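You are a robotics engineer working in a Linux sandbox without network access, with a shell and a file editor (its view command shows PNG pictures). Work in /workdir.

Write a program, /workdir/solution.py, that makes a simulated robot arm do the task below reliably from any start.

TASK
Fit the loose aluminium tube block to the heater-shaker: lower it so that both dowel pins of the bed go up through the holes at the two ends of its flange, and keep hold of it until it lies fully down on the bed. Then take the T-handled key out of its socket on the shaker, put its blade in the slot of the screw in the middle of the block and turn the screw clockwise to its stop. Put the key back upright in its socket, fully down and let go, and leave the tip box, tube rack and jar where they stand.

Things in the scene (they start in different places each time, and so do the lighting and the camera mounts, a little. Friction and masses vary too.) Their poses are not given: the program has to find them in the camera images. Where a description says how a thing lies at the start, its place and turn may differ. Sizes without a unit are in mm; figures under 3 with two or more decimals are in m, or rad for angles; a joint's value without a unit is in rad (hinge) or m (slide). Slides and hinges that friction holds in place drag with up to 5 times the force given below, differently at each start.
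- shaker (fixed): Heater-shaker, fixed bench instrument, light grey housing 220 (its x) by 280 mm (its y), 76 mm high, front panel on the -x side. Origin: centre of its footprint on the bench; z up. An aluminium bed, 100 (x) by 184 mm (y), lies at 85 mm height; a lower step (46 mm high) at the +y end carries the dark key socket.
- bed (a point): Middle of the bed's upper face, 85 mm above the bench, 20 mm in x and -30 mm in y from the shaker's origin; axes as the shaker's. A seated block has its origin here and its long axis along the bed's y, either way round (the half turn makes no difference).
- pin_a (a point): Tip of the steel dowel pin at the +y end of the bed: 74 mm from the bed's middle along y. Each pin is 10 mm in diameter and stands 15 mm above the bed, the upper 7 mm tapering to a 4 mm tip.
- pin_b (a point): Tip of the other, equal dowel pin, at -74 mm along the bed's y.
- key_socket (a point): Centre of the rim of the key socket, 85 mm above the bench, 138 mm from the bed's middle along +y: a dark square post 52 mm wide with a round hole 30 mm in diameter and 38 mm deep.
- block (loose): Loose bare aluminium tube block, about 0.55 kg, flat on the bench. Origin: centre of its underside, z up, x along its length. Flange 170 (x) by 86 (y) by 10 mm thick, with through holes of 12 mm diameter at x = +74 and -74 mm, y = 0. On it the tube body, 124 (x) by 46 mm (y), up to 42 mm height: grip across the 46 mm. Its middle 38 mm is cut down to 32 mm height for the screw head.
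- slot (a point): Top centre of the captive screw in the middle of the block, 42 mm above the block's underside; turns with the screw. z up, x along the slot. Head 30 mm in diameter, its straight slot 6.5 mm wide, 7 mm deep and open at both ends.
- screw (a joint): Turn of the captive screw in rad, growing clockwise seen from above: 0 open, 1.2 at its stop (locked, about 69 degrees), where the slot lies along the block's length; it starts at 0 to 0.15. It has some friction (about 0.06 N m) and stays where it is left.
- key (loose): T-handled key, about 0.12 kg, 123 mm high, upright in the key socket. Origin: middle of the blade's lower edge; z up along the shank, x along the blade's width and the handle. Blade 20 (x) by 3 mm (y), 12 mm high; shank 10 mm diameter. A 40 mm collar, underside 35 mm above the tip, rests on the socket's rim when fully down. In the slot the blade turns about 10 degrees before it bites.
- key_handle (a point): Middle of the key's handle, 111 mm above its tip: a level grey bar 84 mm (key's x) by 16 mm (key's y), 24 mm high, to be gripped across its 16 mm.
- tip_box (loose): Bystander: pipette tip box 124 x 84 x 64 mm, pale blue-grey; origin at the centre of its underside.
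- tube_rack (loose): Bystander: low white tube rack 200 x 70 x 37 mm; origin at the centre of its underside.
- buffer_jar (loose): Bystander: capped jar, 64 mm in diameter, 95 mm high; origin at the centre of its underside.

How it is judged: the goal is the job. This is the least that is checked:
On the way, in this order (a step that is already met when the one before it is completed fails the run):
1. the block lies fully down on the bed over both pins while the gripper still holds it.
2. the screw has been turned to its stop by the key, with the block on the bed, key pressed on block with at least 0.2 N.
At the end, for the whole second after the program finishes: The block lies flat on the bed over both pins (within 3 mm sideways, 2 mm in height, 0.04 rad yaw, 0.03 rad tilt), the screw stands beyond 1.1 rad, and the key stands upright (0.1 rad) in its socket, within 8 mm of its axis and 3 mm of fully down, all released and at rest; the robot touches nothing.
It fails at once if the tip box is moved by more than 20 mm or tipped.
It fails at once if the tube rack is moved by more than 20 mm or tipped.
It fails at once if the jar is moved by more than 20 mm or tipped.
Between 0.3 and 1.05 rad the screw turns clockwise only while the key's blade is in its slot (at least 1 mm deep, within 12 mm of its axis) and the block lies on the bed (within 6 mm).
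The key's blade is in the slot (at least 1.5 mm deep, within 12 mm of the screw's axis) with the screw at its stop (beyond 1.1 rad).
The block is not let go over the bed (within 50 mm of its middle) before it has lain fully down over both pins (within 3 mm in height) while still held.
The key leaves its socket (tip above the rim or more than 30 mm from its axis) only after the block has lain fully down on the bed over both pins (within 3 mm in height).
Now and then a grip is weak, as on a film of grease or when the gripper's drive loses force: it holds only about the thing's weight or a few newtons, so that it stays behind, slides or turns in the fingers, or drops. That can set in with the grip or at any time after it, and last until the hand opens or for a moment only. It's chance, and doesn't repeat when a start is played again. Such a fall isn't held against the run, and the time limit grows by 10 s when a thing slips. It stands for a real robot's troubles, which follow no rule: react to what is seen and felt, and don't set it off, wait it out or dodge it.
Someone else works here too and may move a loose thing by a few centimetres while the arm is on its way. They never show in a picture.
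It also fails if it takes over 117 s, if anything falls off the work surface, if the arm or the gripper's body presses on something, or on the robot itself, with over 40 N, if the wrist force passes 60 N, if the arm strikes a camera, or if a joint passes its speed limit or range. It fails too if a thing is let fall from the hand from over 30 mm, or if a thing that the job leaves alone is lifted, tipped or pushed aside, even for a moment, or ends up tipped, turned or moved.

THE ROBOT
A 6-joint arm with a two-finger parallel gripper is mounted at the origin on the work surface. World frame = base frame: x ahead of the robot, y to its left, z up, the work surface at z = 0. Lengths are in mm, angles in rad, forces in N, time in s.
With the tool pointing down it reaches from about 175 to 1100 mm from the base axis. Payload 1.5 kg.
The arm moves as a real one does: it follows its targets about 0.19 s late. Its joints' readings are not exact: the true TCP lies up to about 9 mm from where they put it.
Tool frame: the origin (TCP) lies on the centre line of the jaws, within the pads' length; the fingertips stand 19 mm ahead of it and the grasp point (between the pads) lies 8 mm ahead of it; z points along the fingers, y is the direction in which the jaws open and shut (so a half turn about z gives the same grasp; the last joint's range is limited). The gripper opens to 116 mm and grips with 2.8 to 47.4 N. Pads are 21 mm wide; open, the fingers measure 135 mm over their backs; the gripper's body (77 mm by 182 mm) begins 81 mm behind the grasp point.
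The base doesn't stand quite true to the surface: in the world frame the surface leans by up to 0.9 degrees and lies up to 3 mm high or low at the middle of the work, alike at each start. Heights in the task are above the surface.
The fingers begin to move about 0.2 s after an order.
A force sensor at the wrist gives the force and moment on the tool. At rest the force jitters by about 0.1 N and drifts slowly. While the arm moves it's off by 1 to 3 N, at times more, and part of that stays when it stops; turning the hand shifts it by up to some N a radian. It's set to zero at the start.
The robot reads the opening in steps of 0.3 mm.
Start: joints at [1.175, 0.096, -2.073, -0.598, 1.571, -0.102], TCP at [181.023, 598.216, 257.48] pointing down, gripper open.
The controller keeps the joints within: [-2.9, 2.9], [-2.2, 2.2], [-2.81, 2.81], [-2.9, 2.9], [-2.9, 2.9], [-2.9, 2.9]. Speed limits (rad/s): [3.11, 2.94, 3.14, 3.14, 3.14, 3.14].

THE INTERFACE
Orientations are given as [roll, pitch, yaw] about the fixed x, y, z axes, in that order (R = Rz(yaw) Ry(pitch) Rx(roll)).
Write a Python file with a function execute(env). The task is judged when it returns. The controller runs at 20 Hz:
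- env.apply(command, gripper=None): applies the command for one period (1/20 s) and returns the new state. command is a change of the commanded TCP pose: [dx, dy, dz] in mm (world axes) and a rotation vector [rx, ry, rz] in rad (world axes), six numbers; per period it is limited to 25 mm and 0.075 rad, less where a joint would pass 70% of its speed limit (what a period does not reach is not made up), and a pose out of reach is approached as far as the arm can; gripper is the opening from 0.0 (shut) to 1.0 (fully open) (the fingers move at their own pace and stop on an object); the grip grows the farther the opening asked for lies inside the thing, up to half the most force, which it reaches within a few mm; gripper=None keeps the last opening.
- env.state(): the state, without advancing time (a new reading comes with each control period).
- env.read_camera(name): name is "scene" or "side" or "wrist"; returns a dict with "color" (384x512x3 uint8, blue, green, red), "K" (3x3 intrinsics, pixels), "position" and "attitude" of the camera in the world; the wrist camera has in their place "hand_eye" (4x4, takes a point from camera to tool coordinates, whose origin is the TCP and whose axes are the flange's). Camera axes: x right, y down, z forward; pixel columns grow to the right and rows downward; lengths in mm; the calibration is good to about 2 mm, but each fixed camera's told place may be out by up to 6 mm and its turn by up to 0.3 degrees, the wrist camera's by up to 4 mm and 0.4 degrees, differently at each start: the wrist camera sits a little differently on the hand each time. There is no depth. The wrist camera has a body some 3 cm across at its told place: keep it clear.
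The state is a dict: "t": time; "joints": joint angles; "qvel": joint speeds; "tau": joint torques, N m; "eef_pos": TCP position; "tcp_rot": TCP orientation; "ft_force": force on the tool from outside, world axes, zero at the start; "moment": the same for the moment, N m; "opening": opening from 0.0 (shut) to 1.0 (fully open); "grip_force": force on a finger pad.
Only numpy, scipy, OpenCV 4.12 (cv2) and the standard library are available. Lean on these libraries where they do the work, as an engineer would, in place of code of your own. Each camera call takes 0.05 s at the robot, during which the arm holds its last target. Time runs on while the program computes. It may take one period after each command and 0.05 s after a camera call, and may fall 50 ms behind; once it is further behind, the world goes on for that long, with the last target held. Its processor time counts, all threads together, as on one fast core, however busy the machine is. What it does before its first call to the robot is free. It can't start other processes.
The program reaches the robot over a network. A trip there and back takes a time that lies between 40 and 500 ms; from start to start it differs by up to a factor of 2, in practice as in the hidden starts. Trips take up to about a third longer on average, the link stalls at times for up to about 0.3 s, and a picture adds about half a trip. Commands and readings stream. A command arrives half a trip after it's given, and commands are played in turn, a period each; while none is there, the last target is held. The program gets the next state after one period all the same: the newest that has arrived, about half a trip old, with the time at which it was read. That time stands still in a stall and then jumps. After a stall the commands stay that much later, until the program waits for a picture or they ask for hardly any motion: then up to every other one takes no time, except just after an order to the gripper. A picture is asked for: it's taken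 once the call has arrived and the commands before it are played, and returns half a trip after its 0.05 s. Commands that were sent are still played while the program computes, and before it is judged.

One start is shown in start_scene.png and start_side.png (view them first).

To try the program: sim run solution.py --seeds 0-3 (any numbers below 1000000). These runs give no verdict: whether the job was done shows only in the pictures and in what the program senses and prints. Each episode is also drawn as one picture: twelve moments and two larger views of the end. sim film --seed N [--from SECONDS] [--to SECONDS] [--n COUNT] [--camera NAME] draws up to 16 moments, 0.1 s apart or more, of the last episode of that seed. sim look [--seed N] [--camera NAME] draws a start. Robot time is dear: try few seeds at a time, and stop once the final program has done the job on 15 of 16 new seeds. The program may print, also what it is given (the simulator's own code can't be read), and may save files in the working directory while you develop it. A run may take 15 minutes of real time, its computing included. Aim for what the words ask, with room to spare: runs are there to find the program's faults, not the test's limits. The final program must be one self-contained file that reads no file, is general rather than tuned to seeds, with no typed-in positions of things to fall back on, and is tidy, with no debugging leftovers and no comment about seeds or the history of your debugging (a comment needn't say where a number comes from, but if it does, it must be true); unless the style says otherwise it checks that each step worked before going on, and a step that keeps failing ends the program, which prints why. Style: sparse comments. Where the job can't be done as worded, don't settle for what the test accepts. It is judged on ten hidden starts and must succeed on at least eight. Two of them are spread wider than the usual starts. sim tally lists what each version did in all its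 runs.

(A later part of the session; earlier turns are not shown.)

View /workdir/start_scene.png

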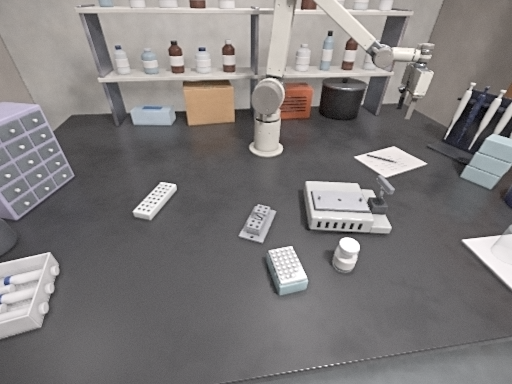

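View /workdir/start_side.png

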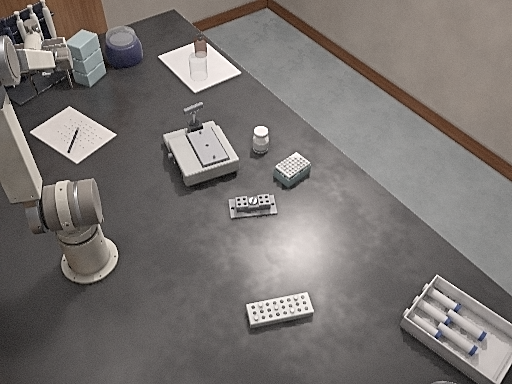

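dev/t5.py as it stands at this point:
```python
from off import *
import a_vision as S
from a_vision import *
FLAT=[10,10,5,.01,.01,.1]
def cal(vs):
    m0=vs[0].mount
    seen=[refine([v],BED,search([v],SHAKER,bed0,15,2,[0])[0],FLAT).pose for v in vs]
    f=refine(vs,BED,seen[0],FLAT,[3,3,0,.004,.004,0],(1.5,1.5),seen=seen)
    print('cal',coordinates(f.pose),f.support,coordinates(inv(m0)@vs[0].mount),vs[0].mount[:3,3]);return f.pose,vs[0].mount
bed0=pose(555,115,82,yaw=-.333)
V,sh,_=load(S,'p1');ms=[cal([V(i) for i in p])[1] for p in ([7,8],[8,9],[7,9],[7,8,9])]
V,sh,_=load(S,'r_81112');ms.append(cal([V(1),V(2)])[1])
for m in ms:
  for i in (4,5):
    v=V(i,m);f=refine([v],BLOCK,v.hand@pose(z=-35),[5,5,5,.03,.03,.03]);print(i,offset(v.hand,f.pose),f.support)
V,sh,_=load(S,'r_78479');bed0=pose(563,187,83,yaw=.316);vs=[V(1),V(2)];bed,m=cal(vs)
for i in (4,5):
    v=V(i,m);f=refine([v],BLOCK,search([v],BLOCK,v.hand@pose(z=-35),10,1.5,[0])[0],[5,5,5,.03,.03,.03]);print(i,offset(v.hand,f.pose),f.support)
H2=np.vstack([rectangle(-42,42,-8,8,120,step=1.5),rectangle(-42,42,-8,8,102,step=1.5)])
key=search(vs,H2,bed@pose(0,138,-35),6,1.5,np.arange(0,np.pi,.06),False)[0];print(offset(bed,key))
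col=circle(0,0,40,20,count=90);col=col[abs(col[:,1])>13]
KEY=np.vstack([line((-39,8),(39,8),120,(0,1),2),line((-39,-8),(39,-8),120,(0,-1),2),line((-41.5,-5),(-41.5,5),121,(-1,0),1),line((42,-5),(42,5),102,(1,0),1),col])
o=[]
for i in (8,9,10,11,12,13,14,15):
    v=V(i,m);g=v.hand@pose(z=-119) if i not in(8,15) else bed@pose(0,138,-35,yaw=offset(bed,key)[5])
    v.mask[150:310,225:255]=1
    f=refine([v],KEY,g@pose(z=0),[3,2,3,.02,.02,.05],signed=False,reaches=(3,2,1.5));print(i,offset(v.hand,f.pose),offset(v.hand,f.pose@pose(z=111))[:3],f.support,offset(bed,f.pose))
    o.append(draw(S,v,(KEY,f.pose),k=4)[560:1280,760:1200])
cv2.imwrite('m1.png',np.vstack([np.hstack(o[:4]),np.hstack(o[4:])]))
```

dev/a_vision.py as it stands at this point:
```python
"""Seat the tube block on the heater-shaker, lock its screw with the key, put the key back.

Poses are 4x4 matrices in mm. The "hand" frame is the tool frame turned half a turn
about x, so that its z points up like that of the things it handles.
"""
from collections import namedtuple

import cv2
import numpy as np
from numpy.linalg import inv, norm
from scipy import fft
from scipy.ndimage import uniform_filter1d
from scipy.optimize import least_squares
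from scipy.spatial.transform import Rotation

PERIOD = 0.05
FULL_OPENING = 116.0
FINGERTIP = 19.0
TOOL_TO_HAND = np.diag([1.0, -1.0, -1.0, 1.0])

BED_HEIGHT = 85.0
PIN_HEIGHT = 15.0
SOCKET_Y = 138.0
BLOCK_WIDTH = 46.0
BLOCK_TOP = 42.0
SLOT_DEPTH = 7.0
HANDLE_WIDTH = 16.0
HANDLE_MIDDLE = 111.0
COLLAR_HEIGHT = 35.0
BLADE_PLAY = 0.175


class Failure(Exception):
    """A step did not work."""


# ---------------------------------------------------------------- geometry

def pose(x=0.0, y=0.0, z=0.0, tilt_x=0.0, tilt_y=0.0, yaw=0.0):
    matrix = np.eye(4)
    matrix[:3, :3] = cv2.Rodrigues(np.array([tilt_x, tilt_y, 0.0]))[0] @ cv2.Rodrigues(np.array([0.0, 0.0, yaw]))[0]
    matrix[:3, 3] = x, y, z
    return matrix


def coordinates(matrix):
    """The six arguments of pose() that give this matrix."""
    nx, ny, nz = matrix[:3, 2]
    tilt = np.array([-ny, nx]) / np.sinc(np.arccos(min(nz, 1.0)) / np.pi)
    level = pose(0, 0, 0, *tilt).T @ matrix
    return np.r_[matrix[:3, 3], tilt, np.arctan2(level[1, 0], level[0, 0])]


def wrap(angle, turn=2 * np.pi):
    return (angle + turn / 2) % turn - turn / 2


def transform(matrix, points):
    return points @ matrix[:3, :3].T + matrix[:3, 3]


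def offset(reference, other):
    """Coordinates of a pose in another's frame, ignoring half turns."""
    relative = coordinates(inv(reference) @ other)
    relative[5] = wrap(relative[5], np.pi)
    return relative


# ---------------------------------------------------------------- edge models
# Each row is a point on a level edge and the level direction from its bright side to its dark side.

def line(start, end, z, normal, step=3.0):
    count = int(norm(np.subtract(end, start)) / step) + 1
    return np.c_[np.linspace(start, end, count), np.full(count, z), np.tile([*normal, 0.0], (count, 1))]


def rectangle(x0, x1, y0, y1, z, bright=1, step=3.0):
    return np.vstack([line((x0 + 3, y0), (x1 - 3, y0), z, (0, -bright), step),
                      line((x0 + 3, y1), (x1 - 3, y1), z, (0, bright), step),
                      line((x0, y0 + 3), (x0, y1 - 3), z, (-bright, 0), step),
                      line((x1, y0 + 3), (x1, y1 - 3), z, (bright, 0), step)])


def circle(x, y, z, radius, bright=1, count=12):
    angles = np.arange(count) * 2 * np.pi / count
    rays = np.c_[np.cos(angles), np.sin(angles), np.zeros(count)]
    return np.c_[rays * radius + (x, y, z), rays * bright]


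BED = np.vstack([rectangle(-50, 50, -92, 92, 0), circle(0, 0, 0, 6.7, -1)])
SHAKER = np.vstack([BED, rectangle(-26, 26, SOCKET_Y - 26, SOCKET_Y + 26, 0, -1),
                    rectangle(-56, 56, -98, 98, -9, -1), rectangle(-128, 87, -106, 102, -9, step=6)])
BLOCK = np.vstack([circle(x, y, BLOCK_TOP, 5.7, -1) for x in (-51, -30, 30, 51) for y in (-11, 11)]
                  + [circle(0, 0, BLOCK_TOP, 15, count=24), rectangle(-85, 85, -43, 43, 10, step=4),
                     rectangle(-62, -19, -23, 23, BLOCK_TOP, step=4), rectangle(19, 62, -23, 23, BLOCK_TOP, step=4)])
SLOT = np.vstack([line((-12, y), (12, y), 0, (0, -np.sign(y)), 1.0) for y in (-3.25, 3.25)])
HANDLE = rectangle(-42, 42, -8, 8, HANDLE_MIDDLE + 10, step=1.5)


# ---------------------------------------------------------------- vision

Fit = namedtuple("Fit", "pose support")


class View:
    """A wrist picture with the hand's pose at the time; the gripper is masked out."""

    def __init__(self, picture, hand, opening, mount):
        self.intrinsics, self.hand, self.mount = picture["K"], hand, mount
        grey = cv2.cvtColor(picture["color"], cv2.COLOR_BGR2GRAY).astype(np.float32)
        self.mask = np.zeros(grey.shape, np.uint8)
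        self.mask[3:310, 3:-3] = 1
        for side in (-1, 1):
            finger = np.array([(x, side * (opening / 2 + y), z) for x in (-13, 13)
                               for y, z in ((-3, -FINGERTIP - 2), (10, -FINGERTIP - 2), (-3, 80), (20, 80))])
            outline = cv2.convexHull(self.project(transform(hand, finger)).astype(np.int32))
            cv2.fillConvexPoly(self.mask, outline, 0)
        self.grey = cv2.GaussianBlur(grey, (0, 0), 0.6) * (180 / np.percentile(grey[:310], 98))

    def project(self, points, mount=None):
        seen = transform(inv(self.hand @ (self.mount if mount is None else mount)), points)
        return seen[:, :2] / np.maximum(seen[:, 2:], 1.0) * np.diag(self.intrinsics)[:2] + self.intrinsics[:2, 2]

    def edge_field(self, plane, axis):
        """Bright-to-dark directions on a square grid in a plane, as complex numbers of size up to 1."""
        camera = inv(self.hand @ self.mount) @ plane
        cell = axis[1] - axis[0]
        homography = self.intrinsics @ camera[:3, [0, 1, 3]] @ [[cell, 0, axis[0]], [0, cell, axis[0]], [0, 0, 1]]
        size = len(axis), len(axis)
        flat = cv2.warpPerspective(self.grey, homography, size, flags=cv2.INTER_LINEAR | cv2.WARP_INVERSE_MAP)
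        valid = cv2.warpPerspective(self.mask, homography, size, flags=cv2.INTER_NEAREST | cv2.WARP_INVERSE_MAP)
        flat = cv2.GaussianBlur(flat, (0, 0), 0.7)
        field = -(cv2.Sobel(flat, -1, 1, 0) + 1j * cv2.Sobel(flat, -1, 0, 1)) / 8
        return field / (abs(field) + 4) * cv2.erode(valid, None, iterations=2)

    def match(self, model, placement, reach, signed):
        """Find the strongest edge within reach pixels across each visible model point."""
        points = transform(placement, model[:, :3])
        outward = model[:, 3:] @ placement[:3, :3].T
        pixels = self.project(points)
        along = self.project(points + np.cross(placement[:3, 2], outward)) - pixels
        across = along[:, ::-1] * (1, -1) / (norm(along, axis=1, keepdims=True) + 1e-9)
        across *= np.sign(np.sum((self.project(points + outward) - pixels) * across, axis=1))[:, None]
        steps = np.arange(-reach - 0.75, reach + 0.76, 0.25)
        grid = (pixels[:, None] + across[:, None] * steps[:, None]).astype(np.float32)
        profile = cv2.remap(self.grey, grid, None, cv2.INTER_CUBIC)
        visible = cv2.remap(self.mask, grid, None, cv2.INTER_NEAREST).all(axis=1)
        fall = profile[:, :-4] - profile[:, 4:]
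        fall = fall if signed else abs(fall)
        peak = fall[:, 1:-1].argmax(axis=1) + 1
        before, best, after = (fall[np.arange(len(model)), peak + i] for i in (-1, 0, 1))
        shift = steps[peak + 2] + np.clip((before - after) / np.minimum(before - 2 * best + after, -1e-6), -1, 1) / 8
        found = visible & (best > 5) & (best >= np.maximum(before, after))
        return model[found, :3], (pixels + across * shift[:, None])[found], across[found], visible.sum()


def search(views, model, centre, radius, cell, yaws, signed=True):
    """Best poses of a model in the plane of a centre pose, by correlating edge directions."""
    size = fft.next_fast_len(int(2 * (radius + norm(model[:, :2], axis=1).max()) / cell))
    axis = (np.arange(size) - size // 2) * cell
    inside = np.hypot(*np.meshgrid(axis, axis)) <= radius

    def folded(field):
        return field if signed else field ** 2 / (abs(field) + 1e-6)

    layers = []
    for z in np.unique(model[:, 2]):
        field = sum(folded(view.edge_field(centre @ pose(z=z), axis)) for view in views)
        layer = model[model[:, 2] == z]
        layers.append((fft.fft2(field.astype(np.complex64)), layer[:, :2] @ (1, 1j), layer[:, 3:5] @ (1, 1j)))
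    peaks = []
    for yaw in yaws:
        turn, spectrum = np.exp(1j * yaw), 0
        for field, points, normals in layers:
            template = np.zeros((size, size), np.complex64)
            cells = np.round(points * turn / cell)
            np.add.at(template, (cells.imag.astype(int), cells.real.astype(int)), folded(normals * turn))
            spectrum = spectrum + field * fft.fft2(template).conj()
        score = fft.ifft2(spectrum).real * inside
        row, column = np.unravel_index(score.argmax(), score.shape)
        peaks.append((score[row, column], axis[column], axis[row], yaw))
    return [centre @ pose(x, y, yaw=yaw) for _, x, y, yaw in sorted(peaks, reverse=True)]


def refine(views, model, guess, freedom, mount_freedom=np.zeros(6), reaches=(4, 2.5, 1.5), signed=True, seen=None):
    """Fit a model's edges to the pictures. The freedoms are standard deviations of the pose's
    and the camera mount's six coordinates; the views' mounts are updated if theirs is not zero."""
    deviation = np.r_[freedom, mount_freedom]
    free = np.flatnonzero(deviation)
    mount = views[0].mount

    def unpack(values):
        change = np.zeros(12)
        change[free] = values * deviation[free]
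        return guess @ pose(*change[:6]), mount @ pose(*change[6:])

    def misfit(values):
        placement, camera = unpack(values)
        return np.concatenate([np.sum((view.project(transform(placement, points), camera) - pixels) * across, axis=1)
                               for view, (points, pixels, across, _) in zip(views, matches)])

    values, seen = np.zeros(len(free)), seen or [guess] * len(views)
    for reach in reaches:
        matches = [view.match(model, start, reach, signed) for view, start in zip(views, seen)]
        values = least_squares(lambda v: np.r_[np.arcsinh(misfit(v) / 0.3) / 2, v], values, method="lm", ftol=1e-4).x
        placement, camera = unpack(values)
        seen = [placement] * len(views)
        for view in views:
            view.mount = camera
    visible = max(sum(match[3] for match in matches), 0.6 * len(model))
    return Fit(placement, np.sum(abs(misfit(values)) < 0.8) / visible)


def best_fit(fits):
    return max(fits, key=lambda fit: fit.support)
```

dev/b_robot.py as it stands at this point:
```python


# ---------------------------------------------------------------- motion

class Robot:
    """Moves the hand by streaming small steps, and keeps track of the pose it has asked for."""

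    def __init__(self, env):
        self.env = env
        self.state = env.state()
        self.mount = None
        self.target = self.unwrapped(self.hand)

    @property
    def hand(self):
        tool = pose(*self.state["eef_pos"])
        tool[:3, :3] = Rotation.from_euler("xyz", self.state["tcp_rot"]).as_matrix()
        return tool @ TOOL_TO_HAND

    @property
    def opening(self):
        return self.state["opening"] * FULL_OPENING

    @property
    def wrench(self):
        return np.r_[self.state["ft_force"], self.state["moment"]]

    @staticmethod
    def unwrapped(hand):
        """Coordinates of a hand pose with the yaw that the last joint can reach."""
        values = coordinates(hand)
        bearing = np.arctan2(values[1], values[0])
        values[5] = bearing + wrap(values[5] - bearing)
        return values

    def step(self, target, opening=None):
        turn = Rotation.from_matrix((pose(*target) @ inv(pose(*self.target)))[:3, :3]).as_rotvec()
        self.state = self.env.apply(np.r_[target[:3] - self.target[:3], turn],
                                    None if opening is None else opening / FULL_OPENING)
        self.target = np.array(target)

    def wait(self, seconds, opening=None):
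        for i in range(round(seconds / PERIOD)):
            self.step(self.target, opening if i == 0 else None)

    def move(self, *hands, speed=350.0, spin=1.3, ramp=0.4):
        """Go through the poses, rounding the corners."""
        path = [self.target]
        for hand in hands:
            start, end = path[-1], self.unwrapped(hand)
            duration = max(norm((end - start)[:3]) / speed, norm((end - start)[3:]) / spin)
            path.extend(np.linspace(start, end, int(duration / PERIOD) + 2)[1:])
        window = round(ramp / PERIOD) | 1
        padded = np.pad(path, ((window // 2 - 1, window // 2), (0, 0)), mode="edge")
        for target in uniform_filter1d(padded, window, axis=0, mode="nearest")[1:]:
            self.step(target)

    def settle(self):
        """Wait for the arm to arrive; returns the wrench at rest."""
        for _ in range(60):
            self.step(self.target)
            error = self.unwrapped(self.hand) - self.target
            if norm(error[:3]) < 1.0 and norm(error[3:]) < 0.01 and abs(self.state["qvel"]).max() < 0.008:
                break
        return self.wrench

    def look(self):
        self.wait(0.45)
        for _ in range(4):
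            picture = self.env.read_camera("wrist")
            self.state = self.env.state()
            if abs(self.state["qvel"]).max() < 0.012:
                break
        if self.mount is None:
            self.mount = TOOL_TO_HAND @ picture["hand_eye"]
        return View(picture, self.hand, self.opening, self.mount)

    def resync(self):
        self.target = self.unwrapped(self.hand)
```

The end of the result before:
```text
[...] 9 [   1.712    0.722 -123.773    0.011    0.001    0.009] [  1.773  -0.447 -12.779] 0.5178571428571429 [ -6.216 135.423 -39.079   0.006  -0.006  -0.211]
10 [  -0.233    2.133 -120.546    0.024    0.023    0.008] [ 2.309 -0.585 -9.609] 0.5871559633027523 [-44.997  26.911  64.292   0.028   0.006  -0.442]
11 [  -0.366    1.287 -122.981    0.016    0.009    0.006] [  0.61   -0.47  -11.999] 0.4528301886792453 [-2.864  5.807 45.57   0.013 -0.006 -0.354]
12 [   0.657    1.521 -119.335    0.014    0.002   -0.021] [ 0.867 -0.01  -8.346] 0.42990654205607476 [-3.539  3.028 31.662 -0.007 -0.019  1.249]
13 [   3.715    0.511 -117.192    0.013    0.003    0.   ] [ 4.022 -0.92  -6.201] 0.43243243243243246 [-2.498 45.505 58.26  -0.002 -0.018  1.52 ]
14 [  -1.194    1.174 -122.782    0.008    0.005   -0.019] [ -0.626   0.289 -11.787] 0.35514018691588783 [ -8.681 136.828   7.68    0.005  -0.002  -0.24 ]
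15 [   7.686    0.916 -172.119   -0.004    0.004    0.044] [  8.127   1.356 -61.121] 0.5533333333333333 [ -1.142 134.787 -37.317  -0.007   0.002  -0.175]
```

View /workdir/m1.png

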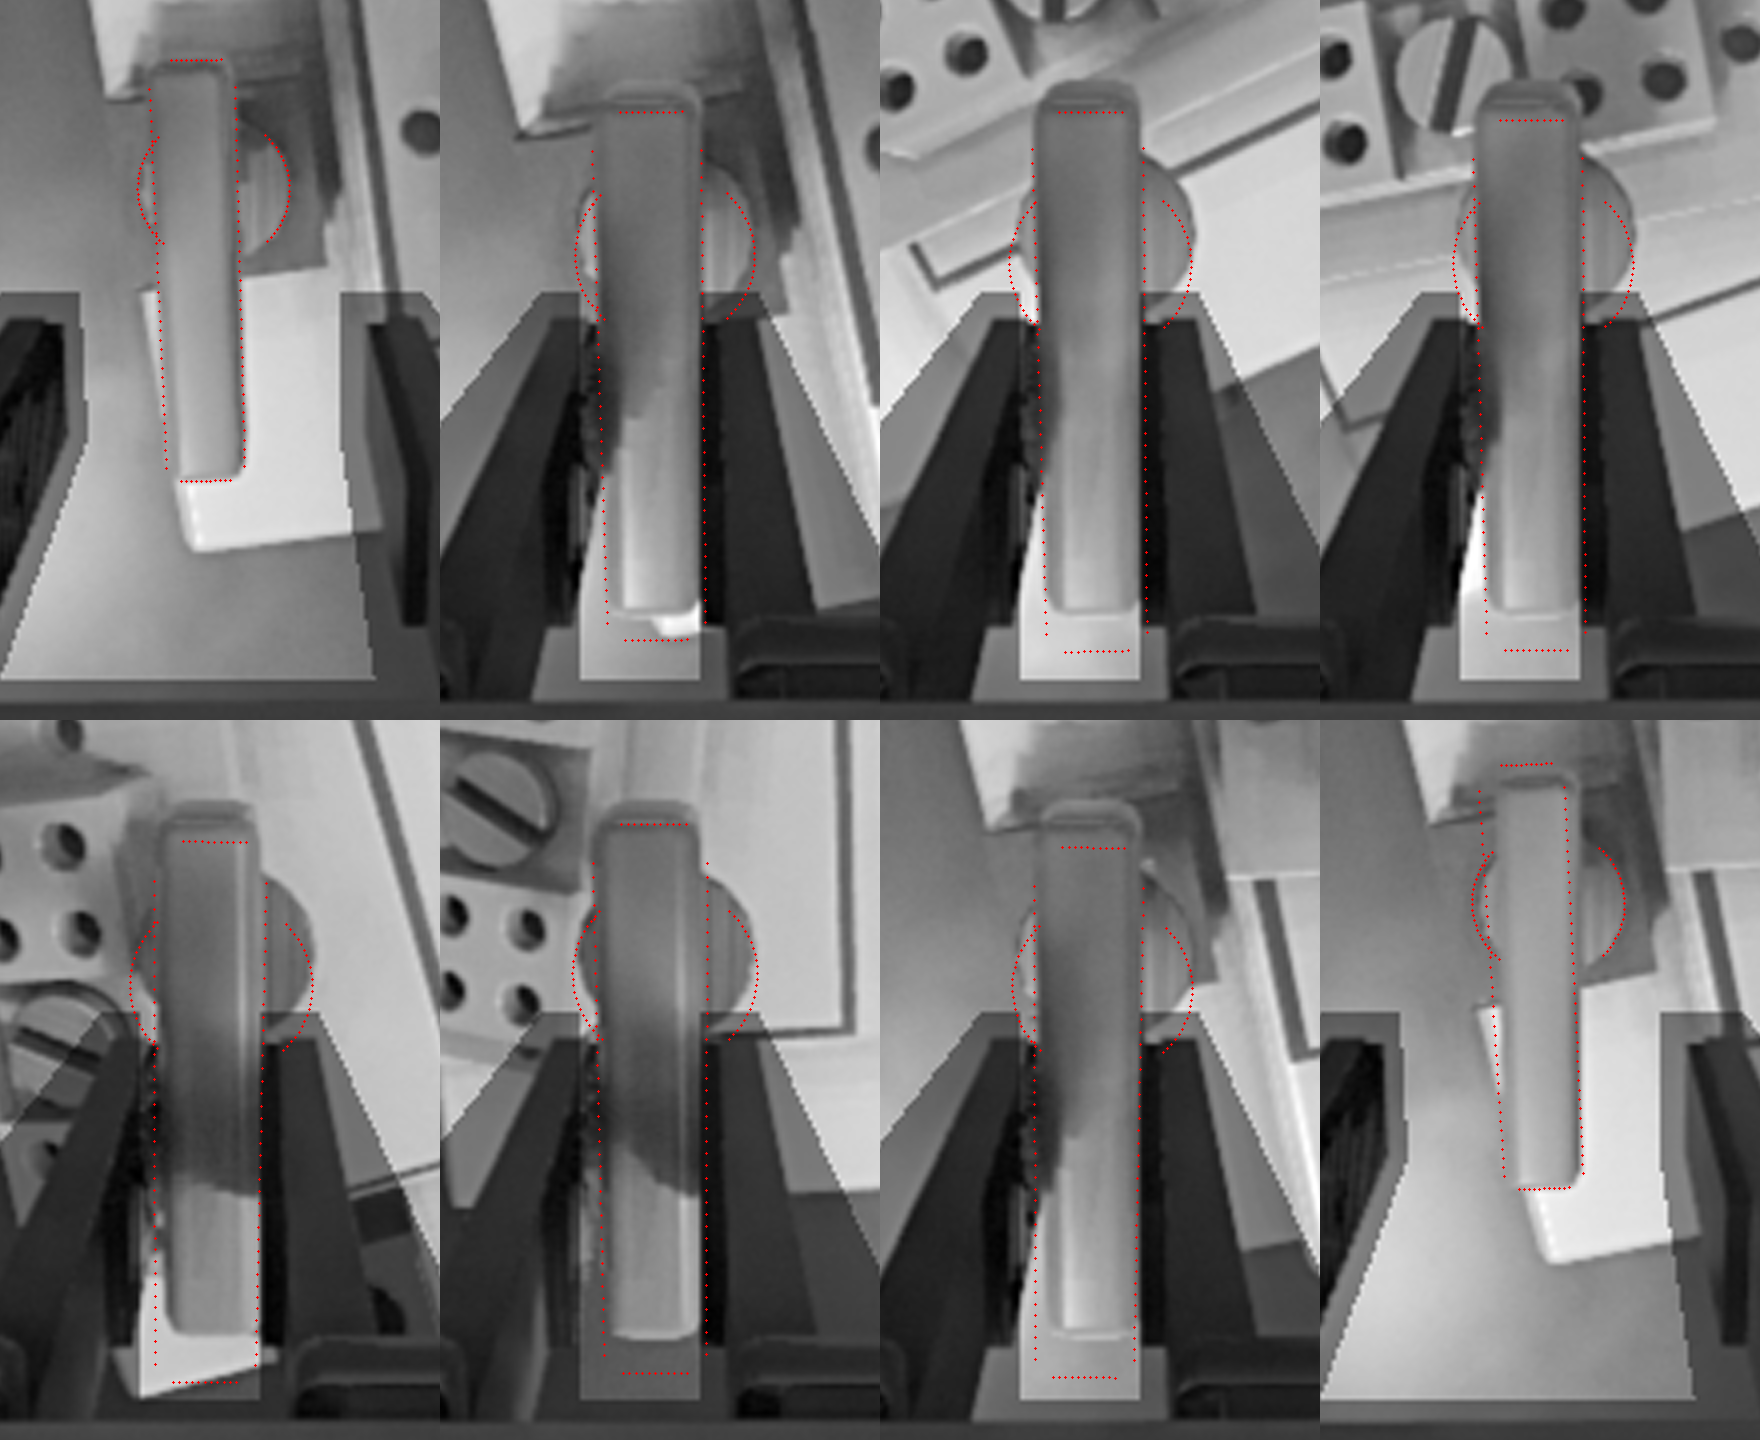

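```bash
cd /workdir; cat > dev/t6.py <<'E'
exec(open('dev/t5.py').read().split("col=circle")[0].replace("print","(lambda *a:0)"))
def model(cz,w=7.7,zt=120):
    col=circle(0,0,cz,20,count=90);col=col[abs(col[:,1])>13]
    return np.vstack([line((-38,w),(38,w),zt,(0,1),2),line((-38,-w),(38,-w),zt,(0,-1),2),line((-41.5,-4.5),(-41.5,4.5),121,(-1,0),.75),line((42,-4.5),(42,4.5),101,(1,0),.75),col])
for cz in (38,41):
  KEY=model(cz);o=[]
  for i in (8,9,10,11,12,13,14,15):
    v=V(i,m);g=v.hand@pose(7,0,-119) if i not in(8,15) else bed@pose(0,138,-35,yaw=offset(bed,key)[5])
    v.mask[150:310,225:255]=1
    f=refine([v],KEY,g,[3,2,3,.02,.02,.05],signed=False,reaches=(3,2,1.5));print(i,offset(v.hand,f.pose),offset(v.hand,f.pose@pose(z=111))[:3],round(f.support,2),offset(bed,f.pose))
    o.append(draw(S,v,(KEY,f.pose),k=4)[560:1280,760:1200])
cv2.imwrite('m1.png',np.vstack([np.hstack(o[:4]),np.hstack(o[4:])]))
E
OMP_NUM_THREADS=1 python3 dev/t6.py
```

View /workdir/m1.png

```text
8 [   5.909    4.96  -173.359    0.003   -0.011    0.045] [  4.638   4.582 -62.367] 0.66 [ -1.455 137.45  -42.563  -0.002  -0.016  -0.097]
9 [   6.849    0.623 -124.619    0.003   -0.02    -0.023] [  4.63    0.333 -13.642] 0.62 [ -1.22  134.201 -39.898  -0.006  -0.025  -0.243]
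10 [   6.952    0.275 -122.79     0.005    0.       0.002] [  6.99   -0.333 -11.791] 0.86 [-39.323  22.107  62.091   0.001  -0.006  -0.448]
11 [   7.161    0.338 -122.65     0.006   -0.001    0.002] [  7.054  -0.329 -11.652] 0.81 [ 3.843  2.27  45.973  0.001 -0.011 -0.358]
12 [   8.189    0.95  -119.063    0.015   -0.007   -0.004] [ 7.377 -0.668 -8.078] 0.62 [-6.32  -3.995 31.949 -0.016 -0.017  1.266]
13 [   6.966   -0.786 -121.886   -0.02     0.001   -0.044] [  7.059   1.476 -10.909] 0.72 [-3.936 42.305 53.572 -0.002  0.015  1.476]
14 [   5.863   -0.888 -121.189   -0.003    0.013    0.005] [  7.355  -0.584 -10.199] 0.69 [ -2.254 133.28    9.32   -0.004   0.008  -0.215]
15 [   7.285    0.912 -173.21    -0.002    0.002    0.041] [  7.558   1.093 -62.211] 0.49 [ -1.532 134.865 -38.409  -0.005  -0.     -0.178]
8 [   7.125    5.196 -173.09     0.006   -0.022    0.042] [  4.629   4.57  -62.12 ] 0.62 [ -0.219 137.512 -42.289  -0.002  -0.027  -0.1  ]
9 [   6.002   -0.755 -124.747   -0.009   -0.012   -0.021] [  4.647   0.201 -13.759] 0.57 [ -2.347 133.041 -40.025  -0.016  -0.015  -0.241]
10 [   7.597    0.246 -122.775    0.005   -0.006    0.001] [  6.928  -0.336 -11.779] 0.82 [-38.756  21.801  62.108  -0.002  -0.012  -0.448]
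11 [   8.2      0.269 -122.625    0.006   -0.011   -0.   ] [  6.967  -0.35  -11.633] 0.83 [ 4.791  1.839 46.008 -0.003 -0.021 -0.36 ]
12 [   8.387    0.848 -122.377    0.012   -0.013   -0.01 ] [  6.945  -0.498 -11.395] 0.7 [-6.458 -4.168 28.634 -0.02  -0.013  1.259]
13 [   7.184   -1.24  -121.794   -0.024   -0.001   -0.044] [  7.067   1.436 -10.826] 0.66 [-4.401 42.11  53.662 -0.004  0.019  1.476]
14 [   6.441   -0.883 -121.175   -0.003    0.008    0.005] [  7.284  -0.579 -10.178] 0.74 [ -1.689 133.158   9.338  -0.005   0.003  -0.215]
15 [   7.777    1.067 -172.002   -0.001    0.003    0.044] [  8.158   1.172 -61.003] 0.55 [ -1.022 134.914 -37.2    -0.005   0.001  -0.175]
```

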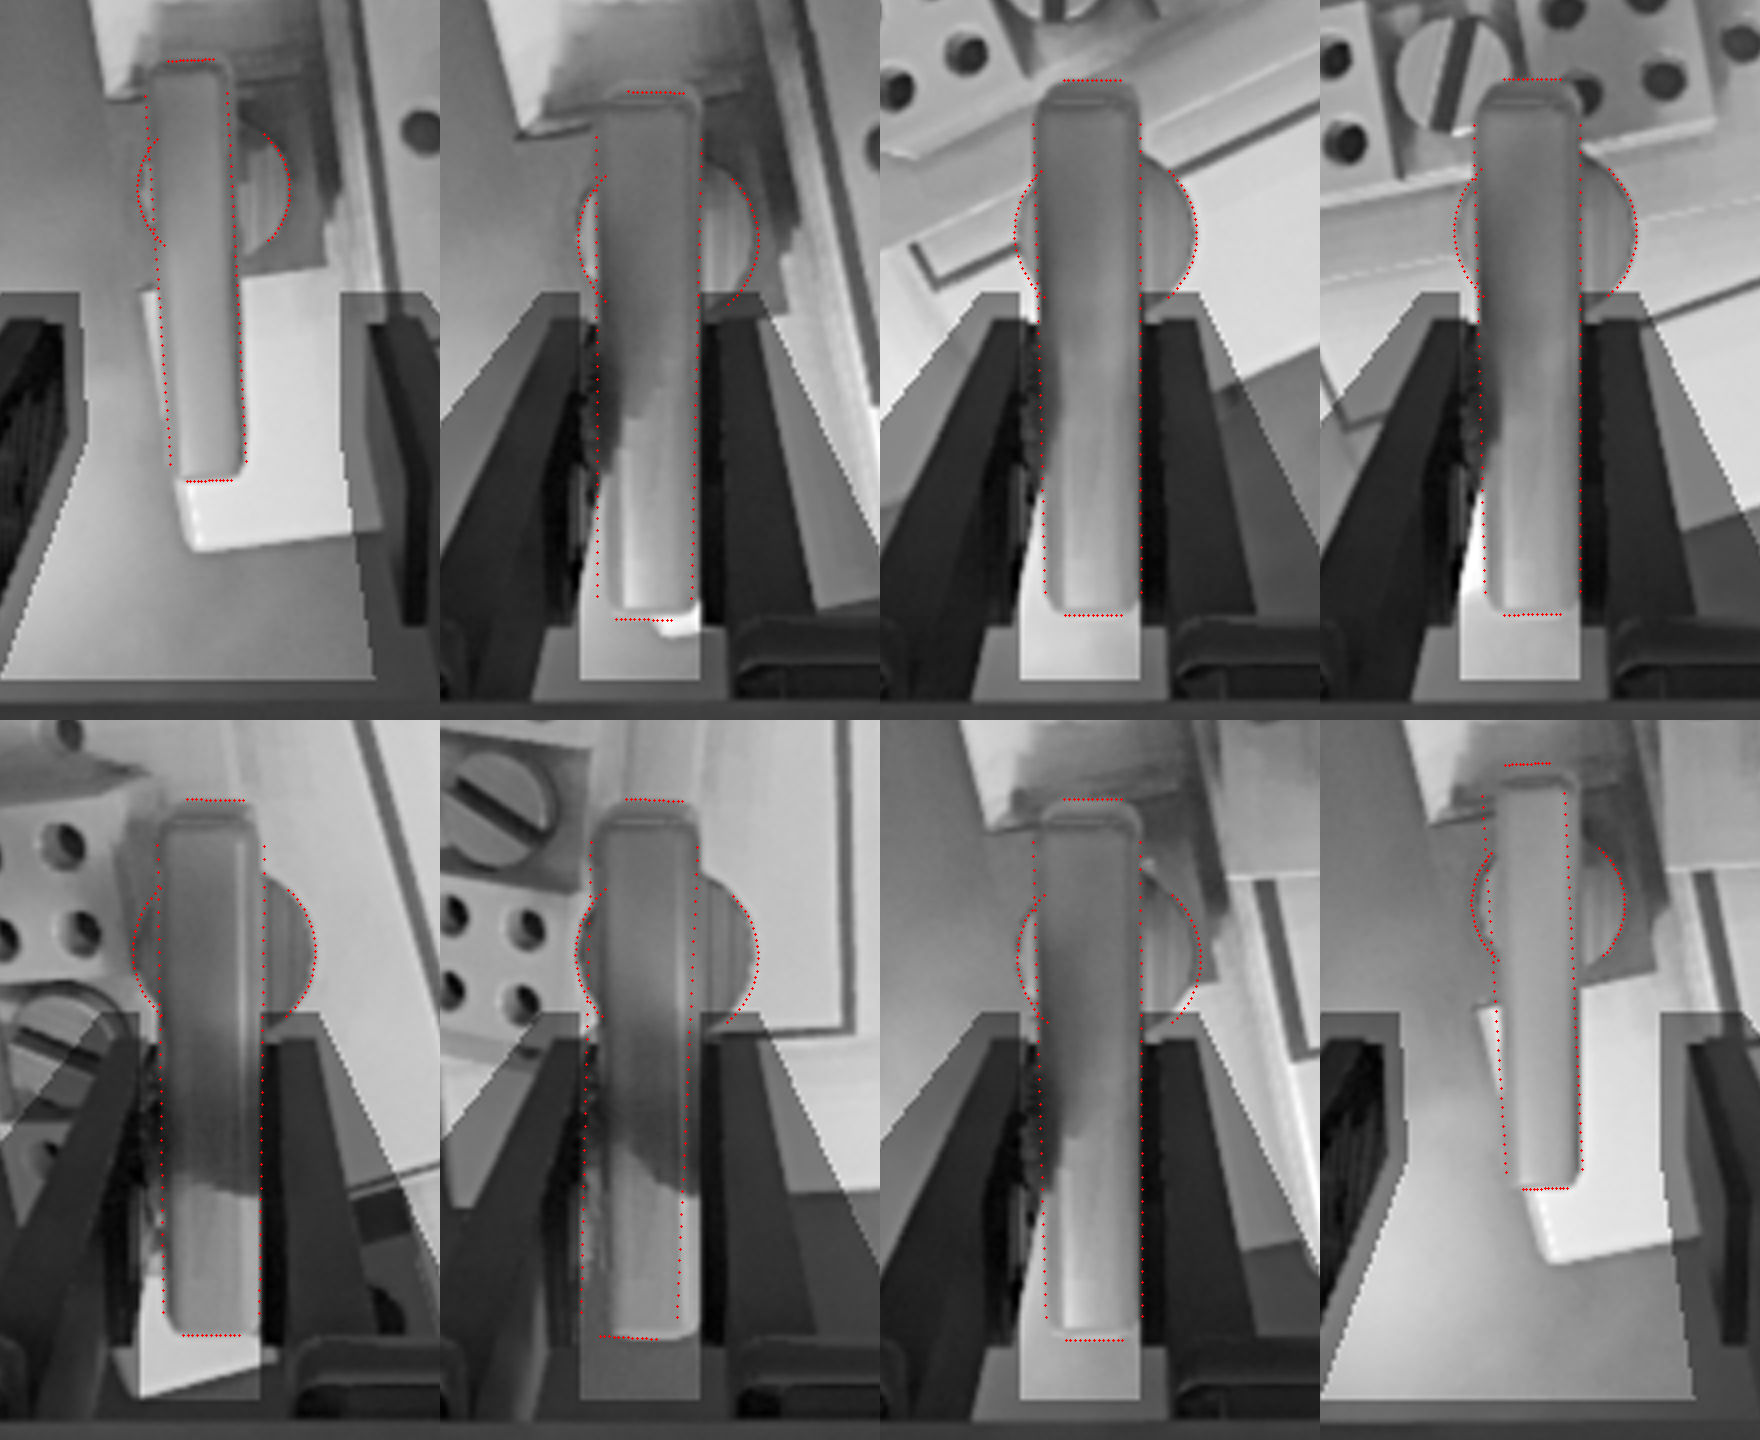

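```bash
cd /workdir; python3 - <<'E'
s=open('dev/a_vision.py').read()
s=s.replace('''HANDLE = rectangle(-42, 42, -8, 8, HANDLE_MIDDLE + 10, step=1.5)
''','''# The key's models have their origin in the middle of the handle and fit either contrast.
HANDLE = np.vstack([rectangle(-42, 42, -8, 8, z, step=1.5) for z in (-9, 9)])
COLLAR = circle(0, 0, -74, 20, count=90)
HELD_KEY = np.vstack([line((-38, 7.7), (38, 7.7), 6, (0, 1), 2), line((-38, -7.7), (38, -7.7), 6, (0, -1), 2),
                      line((-41.5, -4.5), (-41.5, 4.5), 7, (-1, 0), 0.75), line((42, -4.5), (42, 4.5), -12, (1, 0), 0.75),
                      COLLAR[abs(COLLAR[:, 1]) > 13]])
''')
s=s.replace('''        for side in (-1, 1):
            finger = np.array([(x, side * (opening / 2 + y), z) for x in (-13, 13)
                               for y, z in ((-3, -FINGERTIP - 2), (10, -FINGERTIP - 2), (-3, 80), (20, 80))])
            outline = cv2.convexHull(self.project(transform(hand, finger)).astype(np.int32))
            cv2.fillConvexPoly(self.mask, outline, 0)
''','''        for side in (-1, 1):
            self.hide(hand, [(x, side * (opening / 2 + y), z) for x in (-12, 12)
                             for y, z in ((-1, -FINGERTIP), (10, -FINGERTIP), (-1, 80), (20, 80))])
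''')
s=s.replace('''    def edge_field(''','''    def hide(self, placement, corners):
        outline = cv2.convexHull(self.project(transform(placement, np.array(corners))).astype(np.int32))
        cv2.fillConvexPoly(self.mask, outline, 0)

    def edge_field(''')
s=s.replace('''    """A step did not work."""
''','''    """A step did not work."""


class Dropped(Failure):
    """The fingers have lost what they held."""
''')
open('dev/a_vision.py','w').write(s)
E
cat > dev/b_robot.py <<'E'


# ---------------------------------------------------------------- motion

class Robot:
    """Moves the hand by streaming small steps, and keeps track of the pose it has asked for."""

    def __init__(self, env):
        self.env = env
        self.state = env.state()
        self.target = self.unwrapped(self.hand)
        self.mount = None
        self.held_width = None

    @property
    def hand(self):
        tool = pose(*self.state["eef_pos"])
        tool[:3, :3] = Rotation.from_euler("xyz", self.state["tcp_rot"]).as_matrix()
        return tool @ TOOL_TO_HAND

    @property
    def goal(self):
        return pose(*self.target)

    @property
    def opening(self):
        return self.state["opening"] * FULL_OPENING

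    @property
    def wrench(self):
        return np.r_[self.state["ft_force"], self.state["moment"]]

    @property
    def still(self):
        return abs(self.state["qvel"]).max() < 0.012

    @staticmethod
    def unwrapped(hand):
        """Coordinates of a hand pose, with the yaw counted the way the last joint reaches it."""
        values = coordinates(hand)
        bearing = np.arctan2(values[1], values[0])
        values[5] = bearing + wrap(values[5] - bearing)
        return values

    def facing(self, thing, yaw=None, then_turn=0.0):
        """The pose or its half turn: whichever the last joint can reach, nearest to a yaw."""
        def cost(candidate):
            x, y, *_, heading = self.unwrapped(candidate)
            twist = heading - np.arctan2(y, x)
            beyond = max(abs(twist), abs(twist + then_turn)) > 2.6
            return 10 * beyond + abs(heading - (self.target[5] if yaw is None else yaw))

        return min(thing, thing @ pose(yaw=np.pi), key=cost)

    def step(self, target, opening=None):
        turn = Rotation.from_matrix((pose(*target) @ inv(self.goal))[:3, :3]).as_rotvec()
        self.state = self.env.apply(np.r_[target[:3] - self.target[:3], turn],
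                                    None if opening is None else opening / FULL_OPENING)
        self.target = np.array(target)
        if self.held_width and self.opening < self.held_width - 4:
            self.held_width = None
            raise Dropped("the fingers have lost their hold")

    def wait(self, seconds):
        for _ in range(round(seconds / PERIOD)):
            self.step(self.target)

    def move(self, *hands, speed=350.0, spin=1.25, ramp=0.4):
        """Go through the poses, rounding the corners."""
        path = [self.target]
        for hand in hands:
            start, end = path[-1], self.unwrapped(hand)
            duration = max(norm((end - start)[:3]) / speed, norm((end - start)[3:]) / spin)
            path.extend(np.linspace(start, end, int(duration / PERIOD) + 2)[1:])
        window = round(ramp / PERIOD) | 1
        padded = np.pad(path, ((window // 2 - 1, window // 2), (0, 0)), mode="edge")
        for target in uniform_filter1d(padded, window, axis=0, mode="nearest")[1:]:
            self.step(target)

    def settle(self, tolerance=0.7):
        """Wait for the arm to arrive and come to rest."""
        for _ in range(50):
            self.step(self.target)
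            error = self.unwrapped(self.hand) - self.target
            if norm(error[:3]) < tolerance and norm(error[3:]) < 0.01 and self.still:
                return

    def picture(self):
        for _ in range(4):
            picture = self.env.read_camera("wrist")
            self.state = self.env.state()
            if self.still:
                break
        if self.mount is None:
            self.mount = TOOL_TO_HAND @ picture["hand_eye"]
        return View(picture, self.hand, self.opening, self.mount)

    def look(self):
        """Take a picture after a free move, and make up for any motion the controller cut short."""
        self.wait(0.55)
        view = self.picture()
        error = self.unwrapped(self.hand) - self.target
        if norm(error[:3]) > 1.5 or norm(error[3:]) > 0.01:
            self.target += error
        return view

    def set_opening(self, opening):
        self.held_width = None
        self.step(self.target, opening)

    def release(self, opening):
        self.set_opening(opening)
        for _ in range(50):
            self.step(self.target)
            if self.opening > min(opening - 2, self.opening_at_grip + 12):
                return
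        raise Failure("the fingers do not open")

    def grip(self, width):
        self.set_opening(0.0)
        firm = 0
        for _ in range(45):
            self.step(self.target)
            firm = firm + 1 if self.state["grip_force"] > 15 and abs(self.opening - width) < 1.5 else 0
            if firm == 4:
                self.held_width = self.opening_at_grip = width
                return
        self.opening_at_grip = self.opening
        raise Failure(f"no firm grip: opening {self.opening:.1f} mm, force {self.state['grip_force']:.1f} N")

    def lower(self, distance, force, lead=2.8):
        """Move along the hand's axis until it meets a force; returns the way made, or None if nothing is met.

        The readings come late and the arm is stiff, so the target is never let more than lead mm
        ahead of the last reading: that bounds the force whatever the delay is."""
        self.settle()
        start, unloaded, asked = self.goal, self.wrench, 0.0
        for _ in range(round((4 + distance) / PERIOD)):
            made = -(inv(start) @ self.hand)[2, 3]
            push = (self.wrench - unloaded)[:3]
            if push[2] > force or norm(push) > 20:
                self.step(self.unwrapped(start @ pose(z=-min(asked, made + 0.9))))
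                return made
            if made > distance - 0.3:
                break
            asked = max(asked, min(asked + 8 * PERIOD, made + lead, distance + 1))
            self.step(self.unwrapped(start @ pose(z=-asked)))
        return None
E
cat > dev/c_job.py <<'E'


# ---------------------------------------------------------------- the job

SURVEY_POSES = [pose(490, -20, 480), pose(490, -250, 480), pose(490, 220, 480), pose(330, 0, 480), pose(680, 0, 480)]
LYING_FLAT = [10, 10, 5, 0.01, 0.01, 0.1]
HALF_TURN = np.arange(-np.pi / 2, np.pi / 2, 0.07)
BLOCK_GRASP = 36.0
KEY_GRASP = 7.0
CLEAR_OF_KEY = 135.0
TIP = pose(z=-HANDLE_MIDDLE)


def say(r, *a):
    print(round(r.state['t'], 1), *a)


class Job:
    def __init__(self, env):
        self.robot = Robot(env)

    def run(self):
        self.survey()
        self.measure_bed()
        self.pick_block()
        self.seat_block()
        self.pick_key()
        self.lock_screw()
        self.return_key()

    def survey(self):
        robot = self.robot
        robot.move(SURVEY_POSES[0])
        view = robot.look()
        below = robot.hand[:2, 3]
        shaker = refine([view], SHAKER, search([view], SHAKER, pose(*below, BED_HEIGHT), 400, 4, np.arange(0, 2 * np.pi, 0.07))[0], LYING_FLAT)
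        block = best_fit(refine([view], BLOCK, guess, LYING_FLAT) for guess in search([view], BLOCK, pose(*below, 0), 450, 3, HALF_TURN)[:3])
        say(robot, 'survey', coordinates(shaker.pose), shaker.support, coordinates(block.pose), block.support)
        self.bed, self.block = shaker.pose, block.pose
        robot.wait(0.1)
        robot.target = robot.unwrapped(robot.hand)

    def measure_bed(self):
        robot = self.robot
        x, y, z, _, _, yaw = coordinates(self.bed)
        rough = pose(x, y, z, yaw=yaw)
        views, seen = [], []
        for turn in (0, np.pi / 2):
            robot.move(robot.facing(rough @ pose(z=120, yaw=turn), yaw + turn))
            views.append(robot.look())
            seen.append(refine(views[-1:], BED, search(views[-1:], SHAKER, rough, 25, 2, [0])[0], LYING_FLAT).pose)
        fit = refine(views, BED, seen[0], LYING_FLAT, [3, 3, 0, 0.004, 0.004, 0], (1.5, 1.5), seen=seen)
        say(robot, 'bed', coordinates(fit.pose), fit.support, coordinates(inv(robot.mount) @ views[0].mount))
        self.bed, robot.mount = fit.pose, views[0].mount
        self.seat = robot.facing(self.bed @ pose(yaw=np.pi / 2))
        self.socket = self.bed @ pose(0, SOCKET_Y, HANDLE_MIDDLE - COLLAR_HEIGHT)
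        self.key = search(views, HANDLE, self.socket, 4, 1.5, HALF_TURN, signed=False)[0]
        say(robot, 'key', offset(self.socket, self.key))

    def pick_block(self):
        robot = self.robot
        x, y, *_, yaw = offset(self.bed, self.block)
        block = robot.facing(self.bed @ pose(x, y, -BED_HEIGHT, yaw=yaw), coordinates(self.seat)[5])
        robot.set_opening(75)
        robot.move(block @ pose(z=190), block @ pose(z=85))
        for _ in range(3):
            view = robot.look()
            fit = refine([view], BLOCK, search([view], BLOCK, block, 80, 2, HALF_TURN)[0], [10, 10, 5, 0.004, 0.004, 0.1])
            shift = offset(block, fit.pose)
            say(robot, 'block', shift, fit.support)
            block = robot.facing(block @ pose(*shift[:3], yaw=shift[5]))
            if norm(shift[:2]) < 15 and abs(shift[5]) < 0.15:
                break
            robot.move(block @ pose(z=85))
        robot.move(block @ pose(z=72), block @ pose(z=BLOCK_GRASP), speed=90)
        robot.wait(0.4)
        robot.grip(BLOCK_WIDTH)
        robot.move(block @ pose(z=BLOCK_GRASP + 20), speed=60)
        self.block = block
        self.held = pose(z=-BLOCK_GRASP)
        self.held = self.block_in_hand(robot.look())

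    def block_in_hand(self, view):
        guess = search([view], BLOCK, view.hand @ self.held, 12, 1.5, [0])[0]
        fit = refine([view], BLOCK, guess, [5, 5, 5, 0.004, 0.02, 0.01])
        say(self.robot, 'held', offset(view.hand, fit.pose), fit.support)
        return inv(view.hand) @ fit.pose

    def seat_block(self):
        robot = self.robot
        level = coordinates(inv(self.block) @ self.seat)[2] + 35
        robot.move(self.block @ pose(z=level) @ inv(self.held), self.seat @ pose(z=35) @ inv(self.held), self.seat @ pose(z=22) @ inv(self.held), speed=280)
        self.block_in_hand(robot.look())
        robot.move(self.seat @ pose(z=17) @ inv(self.held), speed=30, ramp=0.2)
        made = robot.lower(20, 9)
        say(robot, 'lowered', made)
        robot.wait(0.5)
        view = robot.picture()
        self.block_in_hand(view)
        say(robot, 'seated', offset(self.seat, view.hand @ self.held), robot.wrench)
        robot.release(75)
        robot.move(self.seat @ pose(z=CLEAR_OF_KEY))

    def pick_key(self):
        robot = self.robot
        key = robot.facing(self.key, coordinates(self.bed)[5])
        robot.set_opening(50)
        robot.move(key @ pose(z=56))
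        view = robot.look()
        key = robot.facing(search([view], HANDLE, self.socket, 4, 1.0, HALF_TURN, signed=False)[0])
        say(robot, 'key', offset(self.socket, key))
        robot.move(key @ pose(z=40), key @ pose(z=KEY_GRASP), speed=90)
        robot.wait(0.4)
        robot.grip(HANDLE_WIDTH)
        self.held = pose(z=-KEY_GRASP)
        self.key = key
        robot.move(key @ pose(z=KEY_GRASP + 28), speed=70)
        robot.settle(2)

    def look_at_screw(self, yaw):
        robot = self.robot
        view = robot.look()
        fit = refine([view], HELD_KEY, view.hand @ self.held, [3, 0.7, 3, 0.004, 0.03, 0.003], reaches=(3, 2, 1.5), signed=False)
        say(robot, 'held key', offset(view.hand, fit.pose), offset(view.hand, fit.pose @ TIP)[:3], fit.support)
        key = fit.pose
        view.hide(key, [(x, y, z) for x in (-44, 44) for y in (-10, 10) for z in (-12, 12)])
        view.hide(key, COLLAR[:, :3] * (1.1, 1.1, 1))
        block = refine([view], BLOCK, search([view], BLOCK, self.seat, 6, 1.5, [0])[0], [3, 3, 2, 0, 0, 0.02])
        guess = search([view], SLOT, block.pose @ pose(z=BLOCK_TOP), 1, 0.7, HALF_TURN)[0]
        slot = refine([view], SLOT, guess, [0, 0.7, 0, 0, 0, 0.1], reaches=(2, 1.5))
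        say(robot, 'screw', offset(self.seat, block.pose), block.support, offset(block.pose, slot.pose), slot.support)
        self.tipy = offset(view.hand, key @ TIP)[1]
        return slot.pose, offset(block.pose, slot.pose)[5]

    def lock_screw(self):
        robot = self.robot
        to_hand = inv(self.held @ TIP)
        head = robot.facing(self.seat @ pose(z=BLOCK_TOP, yaw=1.12), then_turn=-1.6)
        robot.move(self.key @ pose(z=KEY_GRASP + 92), head @ pose(-50, 0, 15) @ to_hand, speed=200)
        slot, left = self.look_at_screw(0)
        slot = robot.facing(slot)
        robot.move(slot @ pose(0, -self.tipy, 12) @ to_hand, slot @ pose(0, -self.tipy, 3) @ to_hand, speed=90)
        made = robot.lower(13, 3)
        say(robot, 'lowered', made)
        start = robot.goal
        zero = robot.wrench
        robot.move(start @ pose(yaw=-left - 0.1), spin=0.8)
        robot.move(start @ pose(yaw=-left - 0.27), spin=0.15, ramp=0.2)
        robot.settle(3)
        say(robot, 'turned', robot.wrench - zero, robot.opening)
        robot.move(start @ pose(yaw=-left), spin=0.8)
        robot.wait(0.2)
        top = robot.goal @ pose(z=23)
        robot.move(top, top @ pose(-50), speed=80)
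        self.look_at_screw(0)

    def return_key(self):
        robot = self.robot
        home = self.socket @ pose(yaw=coordinates(inv(self.socket) @ robot.goal)[5]) @ inv(self.held)
        robot.move(home @ pose(z=92), speed=200)
        robot.move(home @ pose(z=45), speed=120)
        robot.wait(0.3)
        robot.move(home @ pose(z=10), speed=60)
        made = robot.lower(14, 3, lead=3.5)
        say(robot, 'lowered', made)
        robot.release(50)
        robot.move(home @ pose(z=50), speed=120)
        view = robot.look()
        key = search([view], HANDLE, self.socket, 10, 1.0, HALF_TURN, signed=False)[0]
        say(robot, 'key', offset(self.socket, key))


def execute(env):
    Job(env).run()
E
cat > dev/mk.sh <<'E'
cd /workdir; cat dev/a_vision.py dev/b_robot.py dev/c_job.py > solution.py; cat solution.py dev/z_rec.py > dev/exp.py
E
sh dev/mk.sh; sim run dev/exp.py --seeds 1-3
```

```text
seed 1: ran (59.51 s, 0.36 s of it while the program computed)
  peaks (forces smoothed over 0.04 s; joint_speed as a share of its limit): {'wrist_N': 27.55, 'joint_speed': 0.45}
  printed:
    3.4 survey [563.615 187.503  83.846   0.007   0.001   0.316] 0.802675585284281 [ 564.538 -276.559   -6.143    0.003    0.009   -0.355] 0.9454545454545454
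    9.0 bed [568.954 182.571  82.018   0.005   0.015   0.319] 1.0 [ 3.575 -2.412  0.    -0.     0.001  0.   ]
    9.0 key [-1.5    1.5    0.    -0.     0.    -0.101]
    12.7 block [ 4.275 -1.43  -1.407  0.006 -0.003  0.   ] 0.9096573208722741
    16.8 held [  1.151  -0.605 -34.956   0.006  -0.005   0.001] 0.8186046511627907
    20.5 held [  1.064  -0.779 -34.946   0.004   0.004   0.003] 0.7674418604651163
    26.6 lowered 16.850790625813858
    27.6 held [  1.126  -0.644 -34.836   0.005   0.003   0.001] 0.8046511627906977
    27.6 seated [-0.065 -1.518 -0.151 -0.004  0.001  0.001] [-15.038  -3.37   20.603  -1.233   3.465  -0.108]
    31.8 key [-1.    -1.     0.    -0.     0.    -0.101]
    38.0 held key [-0.981 -0.488 -8.688  0.001 -0.01  -0.002] [   0.085   -0.356 -119.683] 0.7785087719298245
    38.0 screw [ 0.035  0.862 -1.332 -0.    -0.     0.001] 0.930921052631579 [-0.074  0.032 42.     0.     0.     1.153] 1.0
    42.7 lowered 8.342425263301493
    46.6 turned [-4.539  4.254  8.408 -0.858  1.082  0.118] 15.845268057231513
    49.8 held key [-0.284 -1.42  -5.505  0.003 -0.012  0.   ] [   1.003   -1.127 -116.497] 0.5372807017543859
    49.8 screw [ 1.208  2.496 -0.679 -0.    -0.    -0.001] 0.8032128514056225 [ 0.01   0.451 42.    -0.     0.    -0.001] 1.0
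    55.5 lowered 10.004270090864225
    58.0 key [-1.    -2.    -0.    -0.     0.    -1.571]
    data/r_78479.pkl 11 pictures
seed 2: ran (63.58 s, 0.39 s of it while the program computed)
  peaks (forces smoothed over 0.04 s; joint_speed as a share of its limit): {'wrist_N': 44.31, 'joint_speed': 0.43}; upsets: ['block was moved 19 mm at 10.5 s']
  printed:
    3.5 survey [529.353 118.356  80.934   0.003  -0.003  -0.287] 0.8093645484949833 [ 405.713 -131.316   -0.041    0.009    0.003    0.553] 0.891640866873065
    9.2 bed [533.041 119.409  79.63    0.006   0.011  -0.286] 1.0 [-0.087 -4.328  0.    -0.    -0.003 -0.   ]
    9.2 key [-1.5    0.     0.    -0.     0.    -0.451]
    11.9 block [ 13.61  -15.604  -1.273   0.004  -0.004  -0.001] 0.8928571428571429
    13.4 block [ 0.472 -0.39   1.378  0.003 -0.005  0.001] 0.8695652173913043
    17.7 held [  0.058   0.142 -35.894   0.001  -0.009  -0.001] 0.8202764976958525
    20.7 held [  1.382  -0.134 -34.811  -0.003  -0.025  -0.003] 0.6866359447004609
    27.2 lowered 16.388550310101706
    28.4 held [ -0.076   0.324 -36.346   0.002  -0.012  -0.002] 0.7110091743119266
    28.4 seated [ 0.245 -0.936  0.468 -0.004 -0.002  0.   ] [-27.359  -4.003  35.002  -0.59    5.958   0.087]
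    33.1 key [ 0.     0.     0.    -0.     0.    -0.521]
    39.5 held key [ 0.819  0.453 -4.928 -0.004 -0.003 -0.002] [   1.135   -0.034 -115.926] 0.5372807017543859
    39.5 screw [-0.917 -0.621 -0.473  0.     0.    -0.002] 0.8885245901639345 [ 0.039 -0.021 42.    -0.     0.     1.112] 1.0
    46.1 lowered 10.159688370819737
    50.0 turned [-3.896  1.257  5.633 -0.568  1.169  0.264] 15.845268057231513
    53.4 held key [ 0.429  0.258 -7.802 -0.002 -0.006 -0.001] [   1.127    0.051 -118.8  ] 0.8442982456140351
    53.4 screw [-0.85   0.314 -0.66   0.     0.    -0.006] 0.7620967741935484 [-0.706  0.148 42.    -0.    -0.     0.006] 1.0
    59.4 lowered 9.952186859898433
    62.1 key [ 0.    -2.     0.    -0.     0.    -1.571]
    data/r_72546.pkl 12 pictures
seed 3: ran (66.01 s, 0.33 s of it while the program computed)
  peaks (forces smoothed over 0.04 s; joint_speed as a share of its limit): {'wrist_N': 46.98, 'joint_speed': 0.44}; upsets: ['block was moved 25 mm at 10.7 s']
  printed:
    3.5 survey [529.829 121.875  84.706   0.009  -0.002   0.061] 0.842809364548495 [ 561.509 -328.975   -3.001    0.012    0.007    1.251] 0.9121212121212121
    9.3 bed [531.696 120.208  82.685   0.007   0.012   0.062] 1.0 [ 0.402 -0.838  0.     0.002  0.     0.   ]
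    9.3 key [ 0.     0.     0.     0.     0.    -0.381]
    12.5 block [15.781 15.033  0.414 -0.    -0.005  0.002] 0.9274447949526814
    14.1 block [ 0.298 -0.045  0.629  0.    -0.006 -0.001] 0.8606811145510835
    18.5 held [ -0.823  -0.261 -35.782  -0.     -0.008   0.001] 0.8372093023255814
    22.1 held [ -0.983  -0.225 -35.747   0.     -0.006   0.001] 0.7348837209302326
    28.7 lowered 16.62349682818052
    29.9 held [ -1.077   0.006 -35.859   0.004  -0.004   0.   ] 0.827906976744186
    29.9 seated [-0.032 -0.817  0.288 -0.003 -0.     0.   ] [-29.382  -2.644  36.485  -0.731   7.109  -0.019]
    34.7 key [ 3.    -1.     0.     0.     0.    -0.381]
    41.3 held key [ 1.418  0.119 -6.382 -0.006  0.033 -0.002] [  -2.275   -0.53  -117.318] 0.5701754385964912
    41.3 screw [-0.898 -0.334 -0.816  0.     0.     0.001] 0.9136212624584718 [-0.014  0.006 42.    -0.     0.     1.139] 1.0
    48.1 lowered 9.287795471058047
    52.1 turned [-5.853 -3.502  5.827 -0.986  1.276  0.265] 16.12821927253922
    55.4 held key [ 0.675  0.209 -8.27  -0.003  0.037  0.001] [  -3.451   -0.12  -119.193] 0.5482456140350876
    55.4 screw [-0.762  0.967 -0.531  0.     0.     0.   ] 0.8291666666666667 [-0.001 -0.048 42.    -0.    -0.    -0.012] 1.0
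    61.6 lowered 9.993777458624976
    64.5 key [ 1.     2.     0.     0.     0.    -1.571]
    data/r_78659.pkl 12 pictures
seed 1 drawn, picture: /workdir/pics/film_7_1.png
seed 2 drawn, picture: /workdir/pics/film_7_2.png
seed 3 drawn, picture: /workdir/pics/film_7_3.png
3 run
```

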